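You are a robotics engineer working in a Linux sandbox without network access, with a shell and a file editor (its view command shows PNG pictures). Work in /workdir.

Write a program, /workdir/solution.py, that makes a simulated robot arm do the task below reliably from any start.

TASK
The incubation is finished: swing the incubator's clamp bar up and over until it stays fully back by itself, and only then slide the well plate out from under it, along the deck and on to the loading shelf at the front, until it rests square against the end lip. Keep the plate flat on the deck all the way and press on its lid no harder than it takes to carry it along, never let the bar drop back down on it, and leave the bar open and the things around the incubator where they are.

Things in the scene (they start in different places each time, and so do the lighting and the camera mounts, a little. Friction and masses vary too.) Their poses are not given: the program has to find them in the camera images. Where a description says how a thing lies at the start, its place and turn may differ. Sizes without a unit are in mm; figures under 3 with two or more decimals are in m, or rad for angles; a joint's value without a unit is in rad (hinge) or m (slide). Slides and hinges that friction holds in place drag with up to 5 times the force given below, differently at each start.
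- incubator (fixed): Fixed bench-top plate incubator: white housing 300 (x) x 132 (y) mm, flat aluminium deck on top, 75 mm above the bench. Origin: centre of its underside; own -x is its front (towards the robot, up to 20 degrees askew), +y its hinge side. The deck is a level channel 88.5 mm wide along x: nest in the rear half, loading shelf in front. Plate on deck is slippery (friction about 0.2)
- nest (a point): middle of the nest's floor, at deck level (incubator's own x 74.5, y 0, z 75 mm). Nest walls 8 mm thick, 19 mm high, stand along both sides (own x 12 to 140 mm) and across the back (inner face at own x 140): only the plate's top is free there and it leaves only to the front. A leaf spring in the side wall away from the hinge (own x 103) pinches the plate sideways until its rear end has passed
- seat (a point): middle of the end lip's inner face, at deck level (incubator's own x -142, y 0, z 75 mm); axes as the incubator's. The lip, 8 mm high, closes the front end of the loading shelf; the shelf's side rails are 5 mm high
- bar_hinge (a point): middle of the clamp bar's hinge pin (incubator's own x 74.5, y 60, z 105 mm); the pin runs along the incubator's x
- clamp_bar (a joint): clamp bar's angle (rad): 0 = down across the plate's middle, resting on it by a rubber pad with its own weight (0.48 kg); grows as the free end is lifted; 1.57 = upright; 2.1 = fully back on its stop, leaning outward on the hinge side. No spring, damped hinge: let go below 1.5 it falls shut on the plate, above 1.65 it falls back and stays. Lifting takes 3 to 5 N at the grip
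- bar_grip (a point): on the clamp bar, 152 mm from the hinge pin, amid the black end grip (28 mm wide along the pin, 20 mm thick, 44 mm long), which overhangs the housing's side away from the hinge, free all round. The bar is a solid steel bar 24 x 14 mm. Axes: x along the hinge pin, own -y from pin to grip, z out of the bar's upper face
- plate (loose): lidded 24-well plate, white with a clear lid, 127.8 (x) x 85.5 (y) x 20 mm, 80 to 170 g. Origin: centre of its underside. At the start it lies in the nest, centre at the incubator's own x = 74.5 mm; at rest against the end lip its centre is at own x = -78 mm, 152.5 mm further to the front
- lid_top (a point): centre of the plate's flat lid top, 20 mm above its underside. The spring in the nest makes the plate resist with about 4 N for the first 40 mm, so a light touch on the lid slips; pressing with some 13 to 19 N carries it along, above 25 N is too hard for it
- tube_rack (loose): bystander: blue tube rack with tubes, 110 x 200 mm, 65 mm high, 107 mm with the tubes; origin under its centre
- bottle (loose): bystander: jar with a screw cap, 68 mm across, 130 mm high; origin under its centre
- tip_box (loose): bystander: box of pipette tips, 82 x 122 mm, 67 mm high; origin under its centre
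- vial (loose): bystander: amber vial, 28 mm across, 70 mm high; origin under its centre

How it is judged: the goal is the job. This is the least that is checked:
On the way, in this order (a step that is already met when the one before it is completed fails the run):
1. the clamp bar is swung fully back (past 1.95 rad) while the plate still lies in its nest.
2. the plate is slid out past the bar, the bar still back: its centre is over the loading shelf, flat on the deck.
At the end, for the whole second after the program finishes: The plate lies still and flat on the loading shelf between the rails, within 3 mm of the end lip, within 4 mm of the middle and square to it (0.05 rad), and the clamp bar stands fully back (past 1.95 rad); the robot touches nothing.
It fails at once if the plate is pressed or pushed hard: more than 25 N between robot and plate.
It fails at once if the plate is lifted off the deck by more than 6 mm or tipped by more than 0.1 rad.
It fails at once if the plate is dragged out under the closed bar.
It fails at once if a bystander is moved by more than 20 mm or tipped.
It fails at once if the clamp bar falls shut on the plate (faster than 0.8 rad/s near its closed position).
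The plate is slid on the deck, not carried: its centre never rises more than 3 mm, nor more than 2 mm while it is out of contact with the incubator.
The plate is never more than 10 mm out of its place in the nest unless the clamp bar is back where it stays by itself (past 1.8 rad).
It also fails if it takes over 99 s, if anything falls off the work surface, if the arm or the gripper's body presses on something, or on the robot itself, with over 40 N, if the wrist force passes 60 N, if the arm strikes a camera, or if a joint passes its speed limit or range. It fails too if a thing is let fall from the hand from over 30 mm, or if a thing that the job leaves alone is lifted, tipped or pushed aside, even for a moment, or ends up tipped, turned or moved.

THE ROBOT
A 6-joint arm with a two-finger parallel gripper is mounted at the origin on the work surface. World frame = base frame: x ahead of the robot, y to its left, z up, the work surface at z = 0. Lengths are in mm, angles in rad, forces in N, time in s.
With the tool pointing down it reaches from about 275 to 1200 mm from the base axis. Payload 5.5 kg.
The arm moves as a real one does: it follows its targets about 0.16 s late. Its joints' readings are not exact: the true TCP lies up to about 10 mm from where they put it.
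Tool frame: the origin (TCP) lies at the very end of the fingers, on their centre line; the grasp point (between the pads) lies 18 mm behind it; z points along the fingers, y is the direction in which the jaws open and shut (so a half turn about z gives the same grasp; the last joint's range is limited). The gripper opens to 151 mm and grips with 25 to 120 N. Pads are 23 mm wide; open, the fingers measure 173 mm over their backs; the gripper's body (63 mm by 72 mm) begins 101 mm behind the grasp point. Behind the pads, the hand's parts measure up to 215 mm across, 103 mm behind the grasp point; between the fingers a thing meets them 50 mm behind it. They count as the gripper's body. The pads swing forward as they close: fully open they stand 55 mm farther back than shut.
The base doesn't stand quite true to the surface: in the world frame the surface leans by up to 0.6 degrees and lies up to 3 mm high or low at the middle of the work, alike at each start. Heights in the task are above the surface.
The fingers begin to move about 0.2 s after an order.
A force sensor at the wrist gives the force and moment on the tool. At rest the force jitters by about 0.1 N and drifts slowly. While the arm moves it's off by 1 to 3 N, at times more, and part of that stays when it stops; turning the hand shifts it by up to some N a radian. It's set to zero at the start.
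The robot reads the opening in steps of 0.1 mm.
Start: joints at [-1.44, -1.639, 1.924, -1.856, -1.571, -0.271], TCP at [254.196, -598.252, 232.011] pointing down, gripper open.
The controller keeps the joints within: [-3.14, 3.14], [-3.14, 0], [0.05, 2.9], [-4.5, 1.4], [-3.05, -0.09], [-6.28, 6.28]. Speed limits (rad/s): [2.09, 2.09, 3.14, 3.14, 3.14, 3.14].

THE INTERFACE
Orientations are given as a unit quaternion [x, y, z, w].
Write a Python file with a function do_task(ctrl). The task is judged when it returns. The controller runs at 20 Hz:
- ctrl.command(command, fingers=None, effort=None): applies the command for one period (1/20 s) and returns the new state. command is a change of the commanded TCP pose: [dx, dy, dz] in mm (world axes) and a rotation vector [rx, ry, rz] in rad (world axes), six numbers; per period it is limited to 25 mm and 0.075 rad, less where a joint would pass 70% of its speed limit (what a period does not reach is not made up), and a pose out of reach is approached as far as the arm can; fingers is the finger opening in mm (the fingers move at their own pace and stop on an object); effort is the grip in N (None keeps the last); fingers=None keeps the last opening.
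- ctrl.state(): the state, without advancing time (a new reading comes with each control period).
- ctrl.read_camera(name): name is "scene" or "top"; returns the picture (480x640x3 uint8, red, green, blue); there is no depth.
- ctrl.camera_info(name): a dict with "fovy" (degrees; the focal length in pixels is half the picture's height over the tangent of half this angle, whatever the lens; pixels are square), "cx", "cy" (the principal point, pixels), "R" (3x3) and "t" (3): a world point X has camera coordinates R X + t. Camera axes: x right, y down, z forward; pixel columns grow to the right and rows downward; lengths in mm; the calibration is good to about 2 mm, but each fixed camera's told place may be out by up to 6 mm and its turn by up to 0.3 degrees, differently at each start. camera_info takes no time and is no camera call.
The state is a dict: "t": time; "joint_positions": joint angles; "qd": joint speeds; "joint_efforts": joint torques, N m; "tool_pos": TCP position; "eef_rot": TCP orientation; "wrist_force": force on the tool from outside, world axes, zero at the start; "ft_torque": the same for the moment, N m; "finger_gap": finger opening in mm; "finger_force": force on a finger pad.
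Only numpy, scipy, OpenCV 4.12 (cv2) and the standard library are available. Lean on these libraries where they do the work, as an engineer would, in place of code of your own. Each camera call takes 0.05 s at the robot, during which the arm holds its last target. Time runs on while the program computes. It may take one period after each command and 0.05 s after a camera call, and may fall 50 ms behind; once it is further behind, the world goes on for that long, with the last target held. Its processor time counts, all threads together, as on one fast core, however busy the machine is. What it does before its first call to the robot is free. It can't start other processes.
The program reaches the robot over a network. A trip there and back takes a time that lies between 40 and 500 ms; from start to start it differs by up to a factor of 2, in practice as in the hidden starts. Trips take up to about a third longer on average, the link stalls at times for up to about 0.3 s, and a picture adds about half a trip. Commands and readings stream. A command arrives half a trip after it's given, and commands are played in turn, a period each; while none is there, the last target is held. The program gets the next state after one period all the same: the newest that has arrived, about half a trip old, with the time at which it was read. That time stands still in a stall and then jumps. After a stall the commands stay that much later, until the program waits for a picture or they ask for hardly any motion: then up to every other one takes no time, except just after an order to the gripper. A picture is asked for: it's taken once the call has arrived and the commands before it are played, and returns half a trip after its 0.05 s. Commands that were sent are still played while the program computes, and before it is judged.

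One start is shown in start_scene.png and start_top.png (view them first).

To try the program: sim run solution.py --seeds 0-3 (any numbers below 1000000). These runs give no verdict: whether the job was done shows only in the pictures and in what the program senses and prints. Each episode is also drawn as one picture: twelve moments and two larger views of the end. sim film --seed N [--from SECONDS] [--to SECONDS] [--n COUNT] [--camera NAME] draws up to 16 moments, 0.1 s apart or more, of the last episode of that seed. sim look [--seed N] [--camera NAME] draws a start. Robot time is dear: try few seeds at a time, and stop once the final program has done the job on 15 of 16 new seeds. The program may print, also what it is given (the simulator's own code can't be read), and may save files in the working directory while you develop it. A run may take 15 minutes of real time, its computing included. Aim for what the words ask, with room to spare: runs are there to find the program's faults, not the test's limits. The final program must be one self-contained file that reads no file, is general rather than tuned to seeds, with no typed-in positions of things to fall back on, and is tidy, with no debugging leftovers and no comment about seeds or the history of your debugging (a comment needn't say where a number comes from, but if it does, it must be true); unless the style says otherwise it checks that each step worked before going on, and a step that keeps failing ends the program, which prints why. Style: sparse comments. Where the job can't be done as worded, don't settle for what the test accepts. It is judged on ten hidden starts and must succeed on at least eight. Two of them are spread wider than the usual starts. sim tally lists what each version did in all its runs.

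View /workdir/start_scene.png

View /workdir/start_top.png

```bash
cd /workdir; ls -la; sim --help; sim run --help; sim look --help; sim film --help; python3 -V; nproc
```

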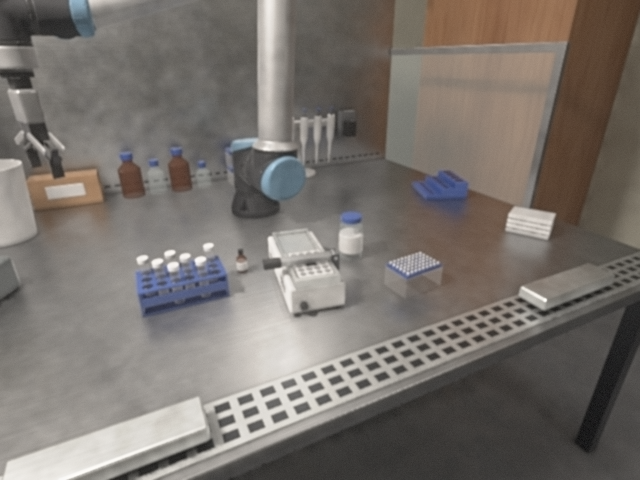

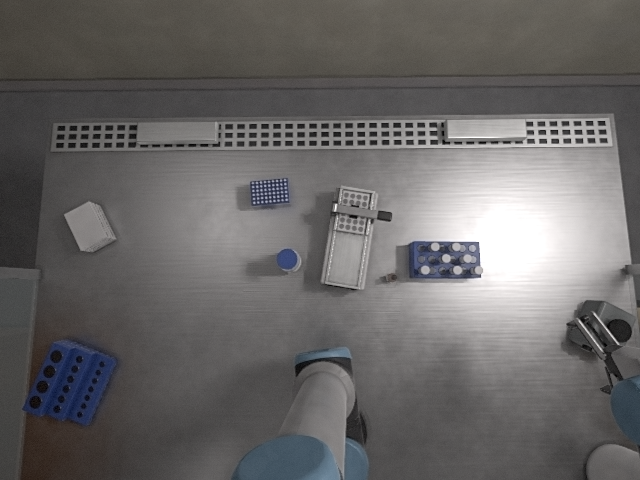

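```text
total 748
drwxr-xr-x  3 agent agent   4096 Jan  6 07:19 .
drwxr-xr-x 23 root  root    4096 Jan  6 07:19 ..
drwxr-xr-x  2 agent agent   4096 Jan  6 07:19 pics
-rw-r--r--  1 agent agent 380005 Jan  1  1970 start_scene.png
-rw-r--r--  1 agent agent 370652 Jan  1  1970 start_top.png
usage: sim [-h] {run,look,film,tally} ...

positional arguments:
  {run,look,film,tally}

options:
  -h, --help            show this help message and exit
usage: sim run [-h] [--seeds SEEDS] [--film] program

positional arguments:
  program

options:
  -h, --help     show this help message and exit
  --seeds SEEDS
  --film
usage: sim look [-h] [--seed SEED] [--camera CAMERA]

options:
  -h, --help       show this help message and exit
  --seed SEED
  --camera CAMERA
usage: sim film [-h] [--seed SEED] [--from START] [--to STOP] [--n N]
                [--camera CAMERA]

options:
  -h, --help       show this help message and exit
  --seed SEED
  --from START
  --to STOP
  --n N
  --camera CAMERA
Python 3.13.15
4
```

```bash
cd /workdir; mkdir -p data; time sim look --seed 1; sim look --seed 2 --camera top; ls pics; python3 -c "
import cv2
for n,b in (('top',(300,170,410,300)),('scene',(240,210,370,330))):
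    im=cv2.imread(f'start_{n}.png')[b[1]:b[3],b[0]:b[2]]
    cv2.imwrite(f'data/z_{n}.png',cv2.resize(im,None,fx=8,fy=8,interpolation=cv2.INTER_CUBIC))
"
```

View /workdir/data/z_top.png

View /workdir/data/z_scene.png

```text
picture: /workdir/pics/look_1.png
picture: /workdir/pics/look_2.png
look_1.png
look_2.png

real	0m1.740s
user	0m0.026s
sys	0m0.004s
```

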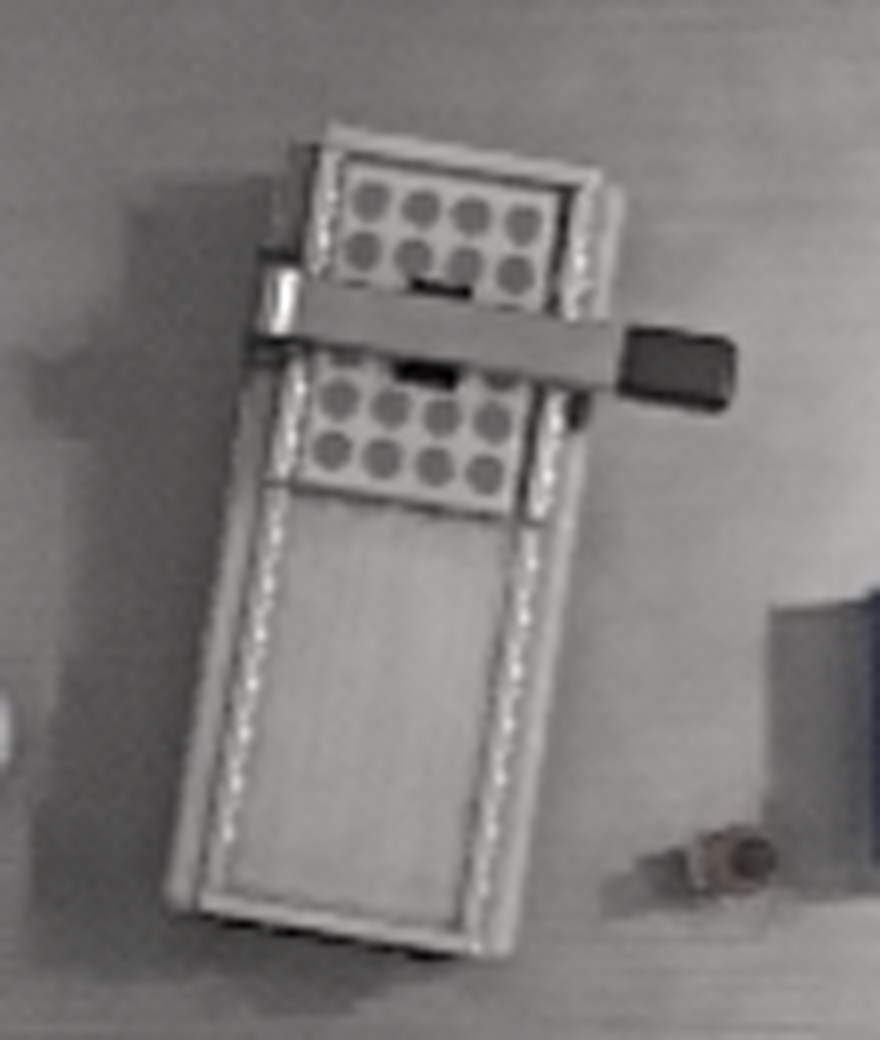

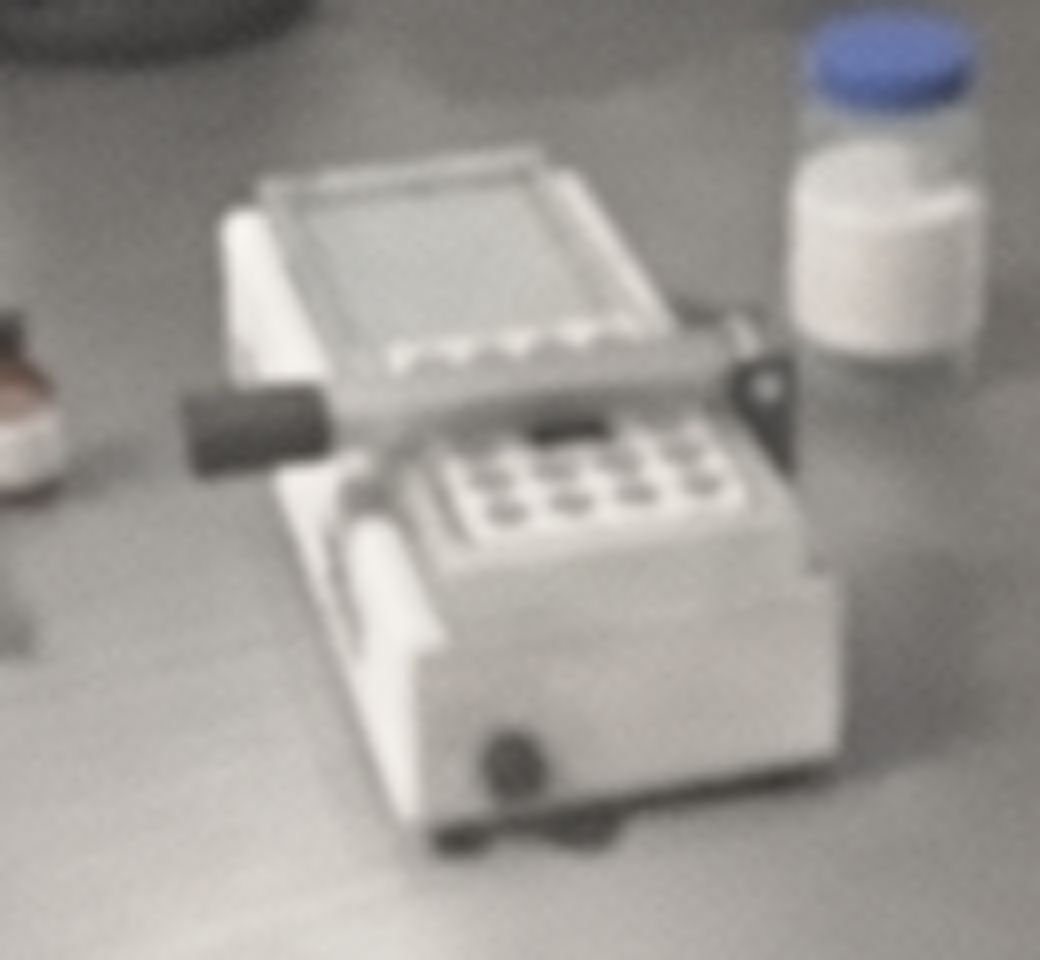

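```bash
cd /workdir; cat > cap.py <<'E'
import numpy as np, pickle, time, os
def do_task(ctrl):
    d={'s':ctrl.state()}
    for n in ('top','scene'):
        d[n]=[ctrl.read_camera(n) for _ in range(2)]; d[n+'_info']=ctrl.camera_info(n)
    print(d['s'],d['top_info'],d['scene_info'],ctrl.state()['t'])
    k=len([f for f in os.listdir('data') if f.startswith('cap')])
    pickle.dump(d,open(f'data/cap_{int(abs(d["top_info"]["t"][0])*1000)}_{k}.pkl','wb'))
E
time sim run cap.py --seeds 0-3; ls data pics; sim tally
```

View /workdir/pics/look_1.png

View /workdir/pics/look_2.png

```text
seed 0: ran (2.18 s)
  peaks (forces smoothed over 0.04 s; joint_speed as a share of its limit): {'wrist_N': 0.03, 'joint_speed': 0.0}
  printed:
    {'t': 0.0, 'joint_positions': array([-1.44000161, -1.63870069,  1.92420316, -1.85629946, -1.57079924,
           -0.27100444]), 'qd': array([ 1.02285413e-03, -4.70992950e-04, -1.61599121e-03, -8.32144254e-04,
           -1.30029022e-03, -9.67783478e-05]), 'joint_efforts': array([-3.78396390e-01, -4.00402710e+01, -4.71830157e+01, -4.58639773e+00,
           -5.79991509e-04,  2.45369601e-02]), 'tool_pos': array([ 254.19508488, -598.25019568,  232.00912651]), 'eef_rot': array([ 8.33988864e-01, -5.51781274e-01, -8.84354130e-07,  1.20268990e-06]), 'wrist_force': array([0., 0., 0.]), 'ft_torque': array([-5.86961751e-05, -8.25873936e-04,  4.99579733e-04]), 'finger_force': 0.0, 'finger_gap': 150.82199999999997} {'fovy': 62.953065681063784, 'cx': 320.7361683770852, 'cy': 232.3487297876337, 'R': array([[-0.00731706, -0.99995801, -0.00551802],
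           [-0.98960822,  0.00803355, -0.14356542],
           [ 0.14360372,  0.0044102 , -0.98962545]]), 't': array([  12.3983173 ,  587.74647857, 1157.73600579])} {'fovy': 63.12603054044042, 'cx': 320.1649061239268, 'cy': 236.95859650667475, 'R': array([[ 0.4494147 ,  0.89323294,  0.01270165],
           [ 0.42064441, -0.19905368, -0.88511915],
           [-0.78808928,  0.40312844, -0.46519109]]), 't': array([-276.97690305, -160.19086302, 1493.91697548])} 0.8167
seed 1: ran (2.25 s)
  peaks (forces smoothed over 0.04 s; joint_speed as a share of its limit): {'wrist_N': 0.03, 'joint_speed': 0.0}
  printed:
    {'t': 0.0, 'joint_positions': array([-1.43999952, -1.63869878,  1.92420026, -1.85630153, -1.57079865,
           -0.27099894]), 'qd': array([-0.00016585,  0.00036696, -0.00136246, -0.00018827,  0.0020075 ,
            0.00140309]), 'joint_efforts': array([ -0.36511592, -40.12057796, -47.15270503,  -4.57730287,
             0.06709434,   0.05707049]), 'tool_pos': array([ 254.19689633, -598.25216715,  232.0101193 ]), 'eef_rot': array([ 8.33987920e-01, -5.51782702e-01,  3.43499047e-07,  2.16766917e-06]), 'wrist_force': array([0., 0., 0.]), 'ft_torque': array([0.00957235, 0.0063812 , 0.00360697]), 'finger_force': 0.0, 'finger_gap': 150.82199999999997} {'fovy': 62.953065681063784, 'cx': 320.7361683770852, 'cy': 232.3487297876337, 'R': array([[-0.01994622, -0.99973844, -0.01118923],
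           [-0.98812315,  0.02141753, -0.15216414],
           [ 0.15236399,  0.00802124, -0.9882919 ]]), 't': array([  34.92192429,  583.27606986, 1175.86377573])} {'fovy': 63.12603054044042, 'cx': 320.1649061239268, 'cy': 236.95859650667475, 'R': array([[ 0.47200386,  0.88142734,  0.0172683 ],
           [ 0.38989247, -0.19113928, -0.90080499],
           [-0.7906935 ,  0.43191622, -0.43388037]]), 't': array([-297.11145068, -146.17769714, 1485.92762087])} 0.8917
seed 2: ran (2.36 s)
  peaks (forces smoothed over 0.04 s; joint_speed as a share of its limit): {'wrist_N': 0.03, 'joint_speed': 0.0}
  printed:
    {'t': 0.0, 'joint_positions': array([-1.43999672, -1.63869871,  1.9242016 , -1.85629965, -1.57080092,
           -0.27099727]), 'qd': array([-0.00038021, -0.00070627,  0.00119854,  0.00050348,  0.00117458,
           -0.00136074]), 'joint_efforts': array([-3.78176385e-01, -4.01745612e+01, -4.71854090e+01, -4.58761860e+00,
            4.97697907e-03, -4.40741765e-02]), 'tool_pos': array([ 254.19747962, -598.25008812,  232.0089551 ]), 'eef_rot': array([ 8.33988232e-01, -5.51782230e-01, -1.58960999e-06,  1.66926657e-06]), 'wrist_force': array([0., 0., 0.]), 'ft_torque': array([-0.00014695,  0.00139065,  0.00104868]), 'finger_force': 0.0, 'finger_gap': 150.82199999999997} {'fovy': 62.953065681063784, 'cx': 320.7361683770852, 'cy': 232.3487297876337, 'R': array([[ 0.01438905, -0.99970745,  0.01944121],
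           [-0.98889245, -0.01710463, -0.14764537],
           [ 0.14793471, -0.01710079, -0.98884927]]), 't': array([-4.25853610e-01,  5.90808163e+02,  1.18266840e+03])} {'fovy': 63.12603054044042, 'cx': 320.1649061239268, 'cy': 236.95859650667475, 'R': array([[ 0.43981957,  0.89799532, -0.012773  ],
           [ 0.40863862, -0.21276718, -0.88754978],
           [-0.79973322,  0.38514222, -0.46053474]]), 't': array([-262.1349418 , -166.80647874, 1506.88867687])} 0.9917
seed 3: ran (2.22 s)
  peaks (forces smoothed over 0.04 s; joint_speed as a share of its limit): {'wrist_N': 0.03, 'joint_speed': 0.0}
  printed:
    {'t': 0.0, 'joint_positions': array([-1.43999874, -1.63869908,  1.92419952, -1.85629989, -1.57079585,
           -0.27100003]), 'qd': array([-0.0006633 ,  0.0009228 ,  0.00029354,  0.00084565, -0.00020657,
           -0.00095707]), 'joint_efforts': array([-4.29433605e-01, -4.02652583e+01, -4.71992059e+01, -4.51891150e+00,
            3.38762558e-02, -8.74214574e-03]), 'tool_pos': array([ 254.19844175, -598.2515676 ,  232.01060674]), 'eef_rot': array([ 8.33988438e-01, -5.51781918e-01,  1.20499934e-06,  1.02327932e-06]), 'wrist_force': array([0., 0., 0.]), 'ft_torque': array([-0.00753578,  0.00118031,  0.00574471]), 'finger_force': 0.0, 'finger_gap': 150.82199999999997} {'fovy': 62.953065681063784, 'cx': 320.7361683770852, 'cy': 232.3487297876337, 'R': array([[ 0.02332783, -0.99962107, -0.01461257],
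           [-0.99273415, -0.02143628, -0.11840352],
           [ 0.11804541,  0.01726849, -0.99285804]]), 't': array([  21.61910507,  568.43196413, 1198.49680972])} {'fovy': 63.12603054044042, 'cx': 320.1649061239268, 'cy': 236.95859650667475, 'R': array([[ 0.44722139,  0.89442053,  0.00222251],
           [ 0.41398007, -0.20479123, -0.88695042],
           [-0.79285152,  0.39758328, -0.4618593 ]]), 't': array([-267.74399694, -173.32698467, 1508.84354624])} 0.8667
4 run
data:
cap_12398_2.pkl
cap_21619_3.pkl
cap_34921_1.pkl
cap_425_0.pkl
z_scene.png
z_top.png

pics:
look_1.png
look_2.png
version 1, cap.py: 4 runs, on seeds 0-3; peak wrist force 0 N, highest fall 0 mm, largest shift of a thing to be left alone 0 mm
The program as it stands hasn't run.

real	0m3.942s
user	0m0.018s
sys	0m0.009s
```

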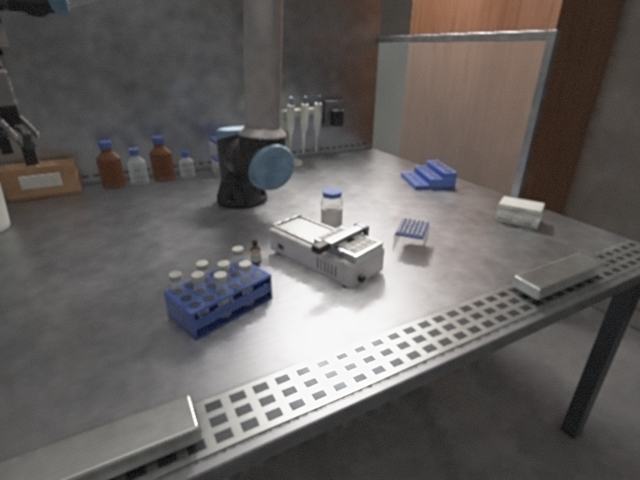

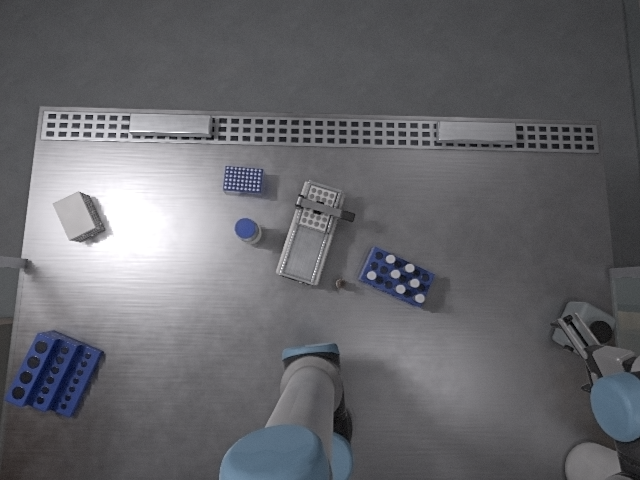

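```bash
cd /workdir; mkdir -p looks; for s in $(seq 0 47); do sim look --seed $s --camera top >/dev/null; mv pics/look_$s.png looks/top_$s.png; done; python3 -c "
import cv2,numpy as np
ims=[cv2.imread(f'looks/top_{s}.png')[130:340,200:480] for s in range(48)]
for k in range(2):
  cv2.imwrite(f'data/m{k}.png',np.vstack([np.hstack(ims[k*24+i*6:k*24+i*6+6]) for i in range(4)]))
"
```

View /workdir/data/m0.png

View /workdir/data/m1.png

```text
mv: cannot stat 'pics/look_0.png': No such file or directory
[ WARN:0@0.010] global loadsave.cpp:275 findDecoder imread_('looks/top_0.png'): can't open/read file: check file path/integrity
Traceback (most recent call last):
  File "<string>", line 3, in <module>
    ims=[cv2.imread(f'looks/top_{s}.png')[130:340,200:480] for s in range(48)]
         ~~~~~~~~~~~~~~~~~~~~~~~~~~~~~~~~^^^^^^^^^^^^^^^^^
TypeError: 'NoneType' object is not subscriptable
```

```text
The path /workdir/data/m0.png does not exist. Please provide a valid path.
```

```text
The path /workdir/data/m1.png does not exist. Please provide a valid path.
```

```bash
cd /workdir; ls pics; cp start_top.png looks/top_0.png; python3 -c "
import cv2,numpy as np
ims=[cv2.imread(f'looks/top_{s}.png')[130:340,200:480] for s in range(48)]
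for k in range(2):
  cv2.imwrite(f'data/m{k}.png',np.vstack([np.hstack(ims[k*24+i*6:k*24+i*6+6]) for i in range(4)]))
"
```

View /workdir/data/m0.png

View /workdir/data/m1.png

```text
look_48.png
look_49.png
look_50.png
```

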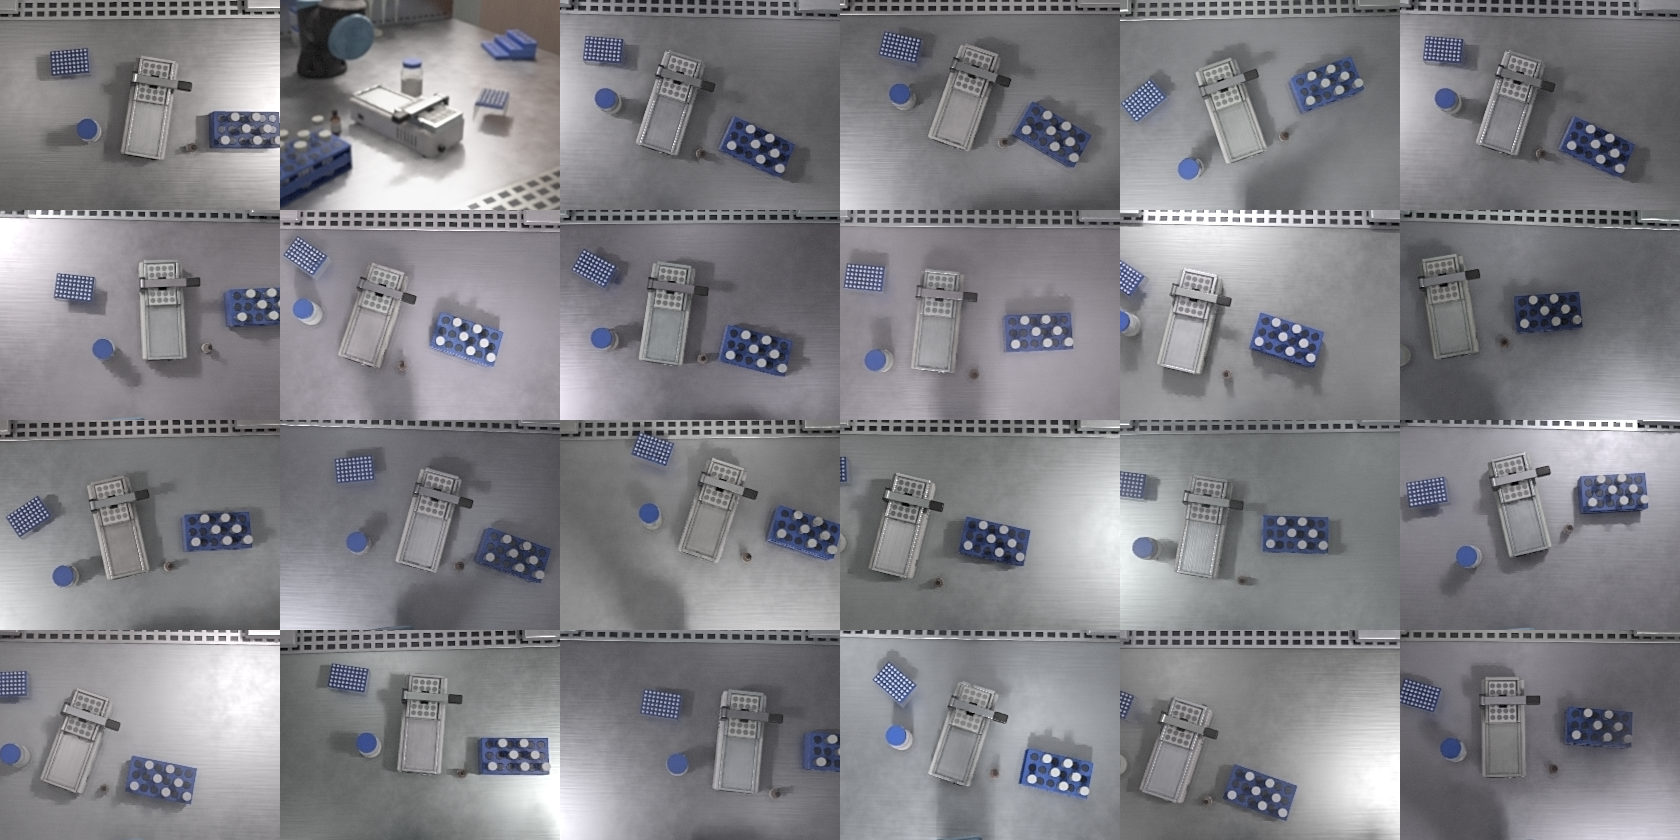

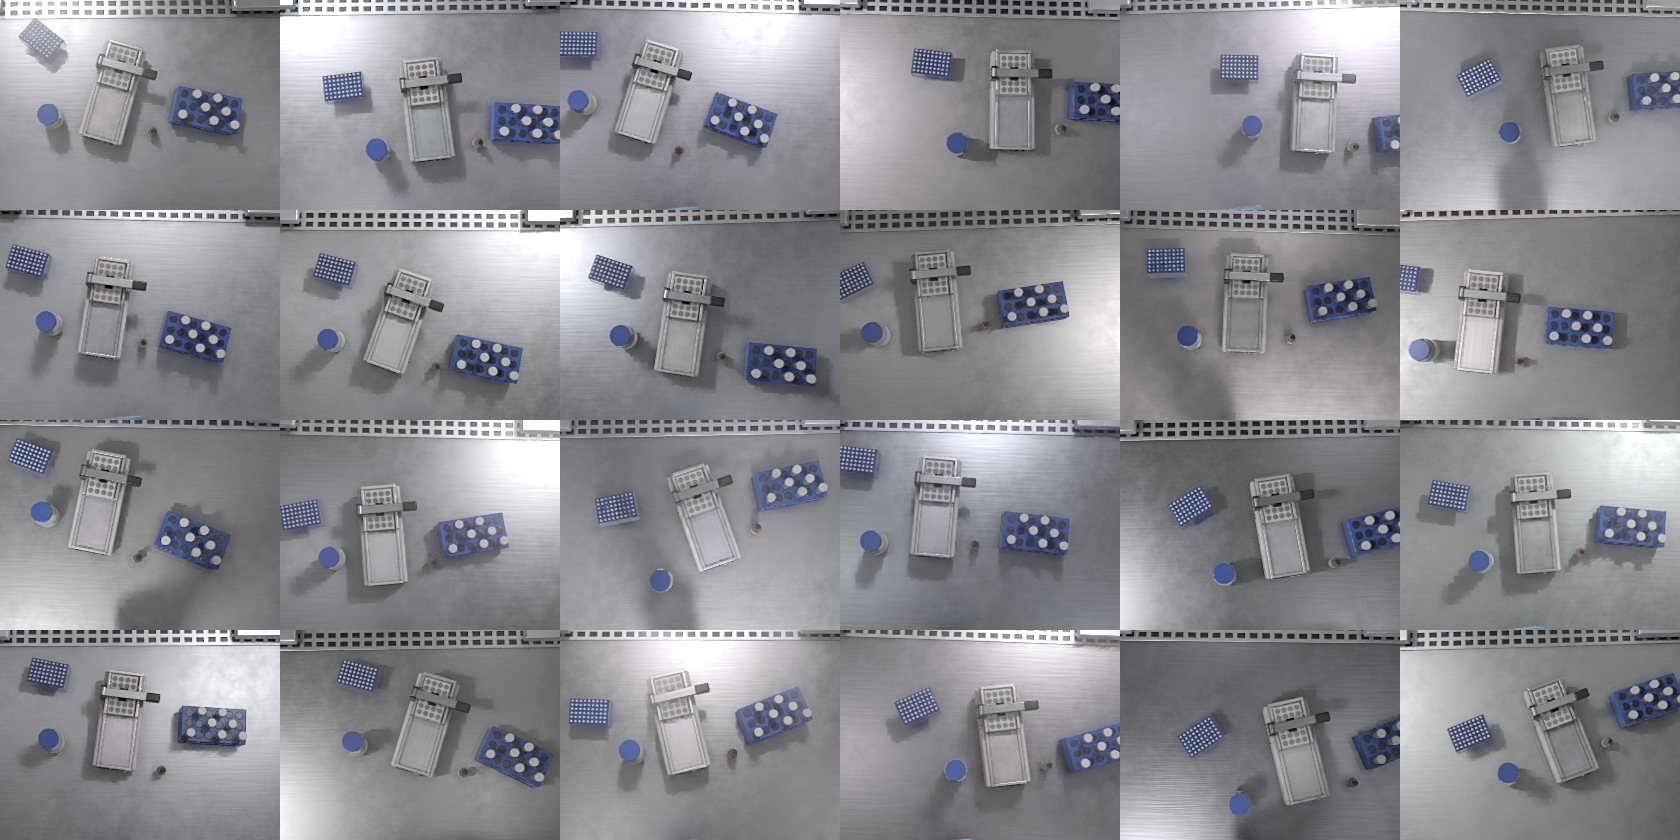

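```bash
cd /workdir; rm looks/top_1.png; cat > vis.py <<'E'
import numpy as np, cv2
from scipy.optimize import minimize
def rot2(a): return np.array([[np.cos(a),-np.sin(a),0],[np.sin(a),np.cos(a),0],[0,0,1]])
def project(info,P):
    c=P@np.asarray(info['R']).T+info['t']; f=240/np.tan(np.radians(info['fovy'])/2)
    return (c[...,:2]/c[...,2:]*f+[info['cx'],info['cy']]).astype(np.float32)
def view(img,info,pose,xs,ys,z):
    X,Y=np.meshgrid(xs,ys,indexing='ij')
    P=np.stack([X,Y,np.broadcast_to(z,X.shape)],-1)@rot2(pose[2]).T+[pose[0],pose[1],0]
    return cv2.remap(img,project(info,P),None,cv2.INTER_CUBIC,borderMode=cv2.BORDER_REPLICATE)
def nest_pattern(xs,ys):
    X,Y=np.meshgrid(xs-74.5,ys,indexing='ij')
    T=np.full(X.shape,.6,np.float32)
    T[(abs(X)<64)&(abs(Y)<43)]=.8
    for i in range(6):
        for j in range(4):
            T[np.hypot(X-(i-2.5)*19.3,Y-(j-1.5)*19.3)<7.8]=.45
    T[(abs(X)<20)&(abs(Y)<12)]=.1
    T[(abs(X)<12)&(Y>-70)&(Y<60)]=.55
    T[(abs(X)<14)&(abs(Y+92)<22)]=.15
    return T
def band(a,s1,s2): return cv2.GaussianBlur(a,(0,0),s1)-cv2.GaussianBlur(a,(0,0),s2)
def coarse(g,info):
    st=3.
    xs=np.arange(0,150,st); ys=np.arange(-126,66,st)
    T=band(nest_pattern(xs,ys),.8,3)
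    best=(-1,)
    gx=np.arange(-330,400,st); gy=np.arange(-480,480,st)
    for a in np.radians(np.arange(-40,41,3)):
        V=band(view(g,info,(620,0,a),gx,gy,98.),.5,3)
        _,m,_,(j,i)=cv2.minMaxLoc(cv2.matchTemplate(V,T,cv2.TM_CCOEFF_NORMED))
        if m>best[0]:
            p=rot2(a)@[gx[i]-xs[0],gy[j]-ys[0],0]; best=(m,np.array([620+p[0],p[1],a]))
    return best
def fine(g,info,pose):
    xs=np.arange(8,142,1.); ys=np.arange(-42,42,1.)
    T=band(nest_pattern(xs,ys),2,8); M=abs(xs-74.5)>22
    def c(p):
        V=band(view(g,info,pose+p*[1,1,.01],xs,ys,93.),1,8)
        return -np.corrcoef(V[M].ravel(),T[M].ravel())[0,1]
    r=minimize(c,np.zeros(3),method='Nelder-Mead',options=dict(initial_simplex=np.vstack([np.zeros(3),np.eye(3)*2]),xatol=.02,fatol=1e-4))
    return -r.fun,pose+r.x*[1,1,.01]
E
cat > t1.py <<'E'
from vis import *; import pickle,glob,time
D=[pickle.load(open(f,'rb')) for f in sorted(glob.glob('data/cap*'))]
items=[(d['top'][0][...,::-1],d['top_info']) for d in D]+[(cv2.imread(f),D[0]['top_info']) for f in sorted(glob.glob('looks/*'))]
acc=[]
for im,info in items:
    g=cv2.cvtColor(np.ascontiguousarray(im),cv2.COLOR_BGR2GRAY).astype(np.float32)
    t=time.time();m,p=coarse(g,info); m2,p2=fine(g,info,p)
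    print(round(m,2),round(m2,2),p.round(2),p2.round(3),round(time.time()-t,2))
    acc.append([view(g,info,p2,np.arange(170,-170,-1/3),np.arange(90,-130,-1/3),z) for z in (80.,95.)])
A=np.mean(acc,0); A=np.hstack(A); A=cv2.cvtColor(np.clip((A-30)*1.4,0,255).astype(np.uint8),cv2.COLOR_GRAY2BGR)
for x in range(-160,170,20): cv2.putText(A,str(x),(0,(170-x)*3),0,.4,(0,255,255)); cv2.line(A,(0,(170-x)*3),(60,(170-x)*3),(0,255,255))
for y in range(-120,90,20):
  for o in (0,660): cv2.putText(A,str(y),(o+(90-y)*3,15),0,.4,(0,255,255)); cv2.line(A,(o+(90-y)*3,0),(o+(90-y)*3,40),(0,255,255))
cv2.imwrite('data/mean.png',A); np.save('data/mean.npy',np.mean(acc,0))
E
python3 t1.py
```

View /workdir/data/mean.png

```text
0.45 0.79 [ 6.0289e+02 -3.6300e+00 -3.3000e-01] [ 6.02781e+02 -3.42800e+00 -3.40000e-01] 0.21
0.42 0.73 [ 5.7704e+02 -9.4100e+01  9.0000e-02] [ 5.7596e+02 -9.1301e+01  6.3000e-02] 0.18
0.42 0.76 [5.5975e+02 5.1500e+01 3.5000e-01] [5.57974e+02 5.51570e+01 3.18000e-01] 0.16
0.5 0.82 [ 5.879e+02  4.041e+01 -2.800e-01] [ 5.87602e+02  4.10840e+01 -2.82000e-01] 0.16
0.42 0.72 [ 5.7048e+02 -7.3520e+01 -1.7000e-01] [ 5.6825e+02 -7.4661e+01 -1.6800e-01] 0.17
0.33 0.7 [ 5.6178e+02  1.6123e+02 -2.3000e-01] [ 5.60860e+02  1.62748e+02 -2.22000e-01] 0.16
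0.48 0.83 [6.0652e+02 2.2659e+02 1.9000e-01] [6.05569e+02 2.27704e+02 1.74000e-01] 0.16
0.41 0.53 [5.698e+02 1.531e+01 2.400e-01] [5.69008e+02 1.71820e+01 2.22000e-01] 0.16
0.42 0.63 [ 5.8985e+02 -7.2500e+01 -2.8000e-01] [ 5.9029e+02 -7.3531e+01 -2.7900e-01] 0.16
0.43 0.6 [ 6.2199e+02 -8.6350e+01 -3.3000e-01] [ 6.20797e+02 -8.53020e+01 -3.28000e-01] 0.16
0.44 0.82 [ 5.7662e+02  1.8551e+02 -2.3000e-01] [ 5.77768e+02  1.86627e+02 -2.35000e-01] 0.16
0.39 0.72 [ 5.7480e+02  1.2373e+02 -1.7000e-01] [ 5.72942e+02  1.22637e+02 -1.57000e-01] 0.17
0.43 0.71 [6.382e+02 1.381e+01 2.400e-01] [6.38843e+02 1.50760e+01 2.27000e-01] 0.16
0.37 0.62 [ 5.6067e+02  1.4100e+02 -3.3000e-01] [ 5.61759e+02  1.42095e+02 -3.38000e-01] 0.17
0.47 0.66 [ 6.1004e+02 -5.6440e+01 -7.0000e-02] [ 6.10513e+02 -5.38770e+01 -9.40000e-02] 0.17
0.42 0.64 [ 5.8336e+02  3.5470e+01 -2.8000e-01] [ 5.83504e+02  3.88930e+01 -3.07000e-01] 0.16
0.47 0.79 [ 5.5413e+02 -1.6722e+02 -1.2000e-01] [ 5.55309e+02 -1.67835e+02 -1.16000e-01] 0.15
0.51 0.63 [ 5.8303e+02  3.2100e+00 -3.3000e-01] [ 5.81133e+02  2.03400e+00 -3.18000e-01] 0.16
0.46 0.76 [ 5.3570e+02  2.0671e+02 -3.3000e-01] [ 5.34739e+02  2.05151e+02 -3.10000e-01] 0.16
0.5 0.75 [5.9992e+02 5.9340e+01 3.0000e-02] [6.00097e+02 6.21480e+01 1.40000e-02] 0.19
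0.29 0.62 [ 6.1673e+02  3.2150e+01 -2.8000e-01] [ 6.16724e+02  3.26510e+01 -2.73000e-01] 0.17
0.45 0.8 [ 5.6546e+02 -6.5000e+01  9.0000e-02] [ 5.64887e+02 -6.54310e+01  1.12000e-01] 0.18
0.35 0.61 [ 6.1845e+02  1.0343e+02 -2.8000e-01] [ 6.17753e+02  1.06058e+02 -2.93000e-01] 0.18
0.53 0.8 [ 5.9044e+02 -1.4651e+02 -2.0000e-02] [ 5.90821e+02 -1.46359e+02 -2.60000e-02] 0.17
0.3 0.56 [ 5.8120e+02 -2.1081e+02 -7.0000e-02] [ 5.78970e+02 -2.10964e+02 -7.40000e-02] 0.18
0.61 0.73 [ 6.0272e+02 -1.3573e+02  1.4000e-01] [ 6.02614e+02 -1.33146e+02  1.21000e-01] 0.19
0.44 0.79 [ 6.0289e+02 -3.6300e+00 -3.3000e-01] [ 6.02782e+02 -3.36700e+00 -3.40000e-01] 0.18
0.36 0.56 [ 5.9931e+02  5.5430e+01 -1.7000e-01] [ 5.98503e+02  5.44110e+01 -1.46000e-01] 0.18
0.39 0.57 [ 5.5848e+02  1.4840e+01 -3.3000e-01] [ 5.58351e+02  1.61250e+01 -3.42000e-01] 0.17
0.38 0.74 [ 5.5042e+02 -5.2000e-01 -1.2000e-01] [ 5.51124e+02  3.70000e+00 -1.46000e-01] 0.17
0.51 0.77 [6.2164e+02 8.4460e+01 9.0000e-02] [6.21319e+02 8.45430e+01 8.80000e-02] 0.17
0.44 0.55 [ 6.1381e+02 -2.5700e+00 -7.0000e-02] [ 6.12558e+02 -4.37600e+00 -3.90000e-02] 0.18
0.31 0.79 [ 5.6055e+02  1.3122e+02 -1.2000e-01] [ 5.59343e+02  1.29623e+02 -1.04000e-01] 0.19
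0.48 0.86 [ 6.478e+02  7.126e+01 -1.700e-01] [ 6.48112e+02  7.40590e+01 -1.96000e-01] 0.19
0.39 0.66 [5.4499e+02 6.5710e+01 9.0000e-02] [5.45958e+02 6.68460e+01 8.10000e-02] 0.18
0.47 0.83 [ 6.008e+02 -6.126e+01  3.500e-01] [ 6.00856e+02 -5.82710e+01  3.25000e-01] 0.19
0.41 0.75 [ 6.3164e+02  8.0380e+01 -7.0000e-02] [ 6.33299e+02  8.26170e+01 -8.50000e-02] 0.18
0.4 0.58 [5.6206e+02 3.6380e+01 3.5000e-01] [5.6025e+02 3.8792e+01 3.3200e-01] 0.18
0.46 0.8 [ 5.7139e+02 -1.0680e+02  1.4000e-01] [ 5.72441e+02 -1.06731e+02  1.59000e-01] 0.18
0.43 0.67 [ 5.8077e+02 -3.3550e+01  9.0000e-02] [ 5.82456e+02 -3.16840e+01  7.20000e-02] 0.18
0.37 0.6 [ 6.2146e+02  1.1910e+01 -1.2000e-01] [ 6.19952e+02  1.35020e+01 -1.31000e-01] 0.16
0.4 0.66 [ 6.0758e+02 -6.5100e+01 -2.8000e-01] [ 6.08762e+02 -6.46360e+01 -3.02000e-01] 0.17
0.32 0.72 [6.1565e+02 1.7470e+01 2.4000e-01] [6.16559e+02 1.88800e+01 2.24000e-01] 0.17
0.38 0.69 [ 5.7562e+02 -1.1230e+02  9.0000e-02] [ 5.7434e+02 -1.1456e+02  1.0400e-01] 0.16
0.42 0.81 [ 5.2895e+02 -1.5565e+02  2.4000e-01] [ 5.28900e+02 -1.54375e+02  2.17000e-01] 0.18
0.44 0.62 [ 5.9081e+02 -1.1278e+02  3.5000e-01] [ 5.90226e+02 -1.11066e+02  3.51000e-01] 0.17
0.42 0.64 [ 5.8336e+02  3.5470e+01 -2.8000e-01] [ 5.83504e+02  3.88930e+01 -3.07000e-01] 0.17
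0.42 0.65 [ 5.9100e+02 -1.1508e+02  3.0000e-02] [ 5.90689e+02 -1.15516e+02  3.40000e-02] 0.19
0.55 0.68 [ 5.7918e+02  9.3380e+01 -3.3000e-01] [ 5.77569e+02  9.29420e+01 -3.14000e-01] 0.19
0.45 0.72 [ 5.8045e+02  4.7170e+01 -1.2000e-01] [ 5.81949e+02  4.96760e+01 -1.42000e-01] 0.18
0.54 0.74 [ 5.6029e+02  7.9870e+01 -1.2000e-01] [ 5.60607e+02  7.91060e+01 -9.70000e-02] 0.18
```

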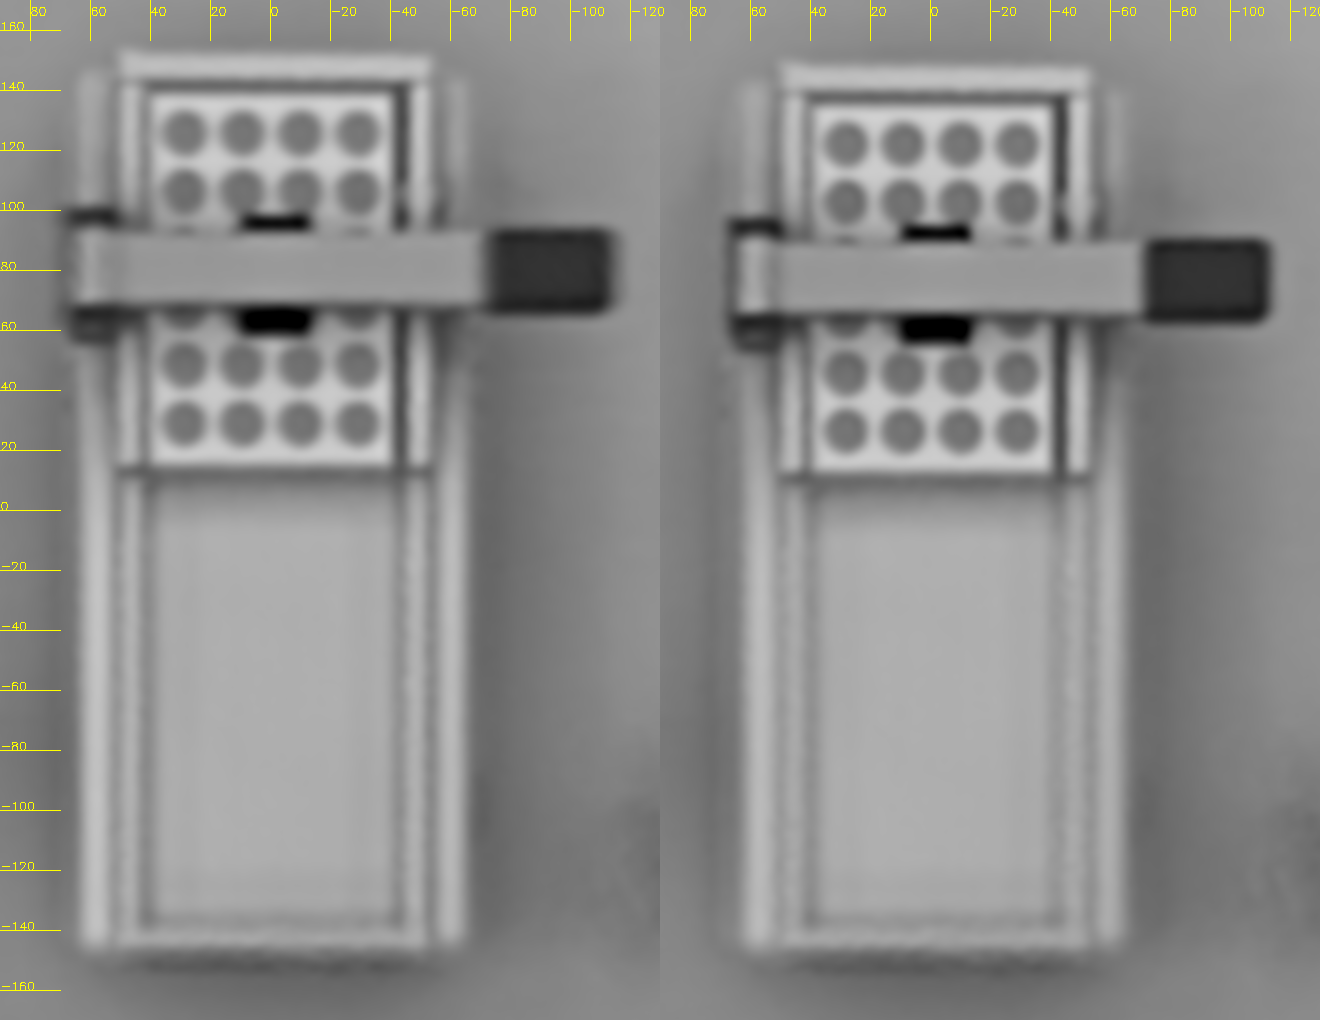

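```bash
cd /workdir; (cat vis.py; cat <<'E'
import pickle
from scipy.spatial.transform import Rotation as Rot
def do_task(ctrl):
    g=cv2.cvtColor(ctrl.read_camera('top'),cv2.COLOR_RGB2GRAY).astype(np.float32); info=ctrl.camera_info('top')
    m,p=coarse(g,info); m2,p=fine(g,info,p); print(m,m2,p)
    A=rot2(p[2]); o=np.array([p[0],p[1],0]); log=[]; pics=[]
    s=ctrl.state(); cmd=A.T@(s['tool_pos']-o)
    def step(d,r=(0,0,0),**k):
        nonlocal s,cmd
        s=ctrl.command(np.r_[A@d,r],**k); cmd=cmd+d
        log.append(np.r_[s['t'],cmd,A.T@(s['tool_pos']-o),A.T@s['wrist_force'],s['finger_gap'],s['finger_force'],A.T@s['ft_torque']])
    def move(t,v=150,r=np.zeros(3),**k):
        d=np.array(t,float)-cmd; n=int(max(np.linalg.norm(d)/v*20*1.5,np.linalg.norm(r)/.03,8))
        u=np.linspace(0,1,n+1); u=np.diff(u*u*(3-2*u))
        for a in u: step(d*a,r*a,**k)
    def wait(n,**k):
        for _ in range(n): step(np.zeros(3),**k)
    def probe(d,L,v=3):
        d=np.array(d,float); wait(15); f0=np.mean([l[7:10] for l in log[-5:]],0)
        for _ in range(int(L/v*20)):
            step(d*v/20)
            if -(log[-1][7:10]-f0)@d>2.5: break
        c=log[-1][4:7]; wait(15); print('probe',d,c,log[-1][1:10]-np.r_[0,0,0,0,0,0,f0],log[-1][0]); move(cmd-d*5); return c
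    Rt=A@np.array([[0,-1,0],[-1,0,0],[0,0,-1]])
    r=(Rot.from_matrix(Rt)*Rot.from_quat(s['eef_rot']).inv()).as_rotvec()
    move([-40,0,240],300,r,fingers=0,effort=40); move([-40,0,92]); 
    z=probe([0,0,-1],35)[2]-75
    move([-40,0,150]); move([74.5,-145,150]); move([74.5,-145,98+z])
    pics.append([ctrl.read_camera(n) for n in ('top','scene')])
    y=probe([0,1,0],40)[1]+125.5
    move([74.5,-135+y,150]); move([74.5,-92+y,150],fingers=70); wait(15); move([74.5,-92+y,82+z])
    c=probe([1,0,0],40); x=c[0]-(74.5+log[-1][10]/2-14)
    print('off',x,y,z,log[-1][10])
    pics.append([ctrl.read_camera(n) for n in ('top','scene')])
    move([74.5+x,-92+y,87+z]); wait(40,fingers=0,effort=25); print(log[-1])
    pics.append([ctrl.read_camera(n) for n in ('top','scene')])
    wait(30,fingers=70); move(cmd+[0,0,80])
    pickle.dump((np.array(log),pics),open('data/exp1.pkl','wb'))
E
) > exp1.py; sim run exp1.py --seeds 0; python3 -c "import matplotlib; print(matplotlib.__version__)"
```

```text
seed 0: ran (38.14 s, 0.21 s of it while the program computed)
  peaks (forces smoothed over 0.04 s; joint_speed as a share of its limit): {'wrist_N': 22.42, 'joint_speed': 0.29}
  printed:
    0.4459065794944763 0.792237508554114 [ 6.02780639e+02 -3.42762518e+00 -3.39728638e-01]
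    probe [ 0.  0. -1.] [-3.98896802e+01  2.14226053e-03  7.95422787e+01] [-4.00000000e+01  2.36165234e-29  7.85000000e+01 -3.94564657e+01
      2.45611378e-02  7.94007921e+01 -8.99672557e+00 -1.09186307e+00
      2.06381933e+01] 11.2333
    probe [0. 1. 0.] [  74.50546921 -136.47494976  102.55584421] [  74.5        -135.4         102.54227868   74.5289161  -136.27016551
      102.59431425   -0.17774142   -9.07558409   -1.12380309] 19.7
    probe [1. 0. 0.] [  93.97194841 -102.97037909   86.48674511] [  95.05       -102.97494976   86.54227868   94.20727996 -102.97207017
       86.33019616  -11.09280246   -0.74967835    8.72891804] 30.65
    off -1.514051589035617 -10.97494976262891 4.542278679955473 69.972
    [ 3.39083000e+01  7.29859484e+01 -1.02974950e+02  9.15422787e+01
      7.30439760e+01 -1.02980266e+02  9.17210628e+01 -1.54598487e+00
      5.31744175e-02  4.13567695e+00  2.71950000e+01  2.58200365e+01
      8.05992047e-02  7.42234305e-01 -2.83425087e-01]
seed 0 drawn, picture: /workdir/pics/film_5_0.png
1 run
Traceback (most recent call last):
  File "<string>", line 1, in <module>
    import matplotlib; print(matplotlib.__version__)
    ^^^^^^^^^^^^^^^^^
ModuleNotFoundError: No module named 'matplotlib'
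```

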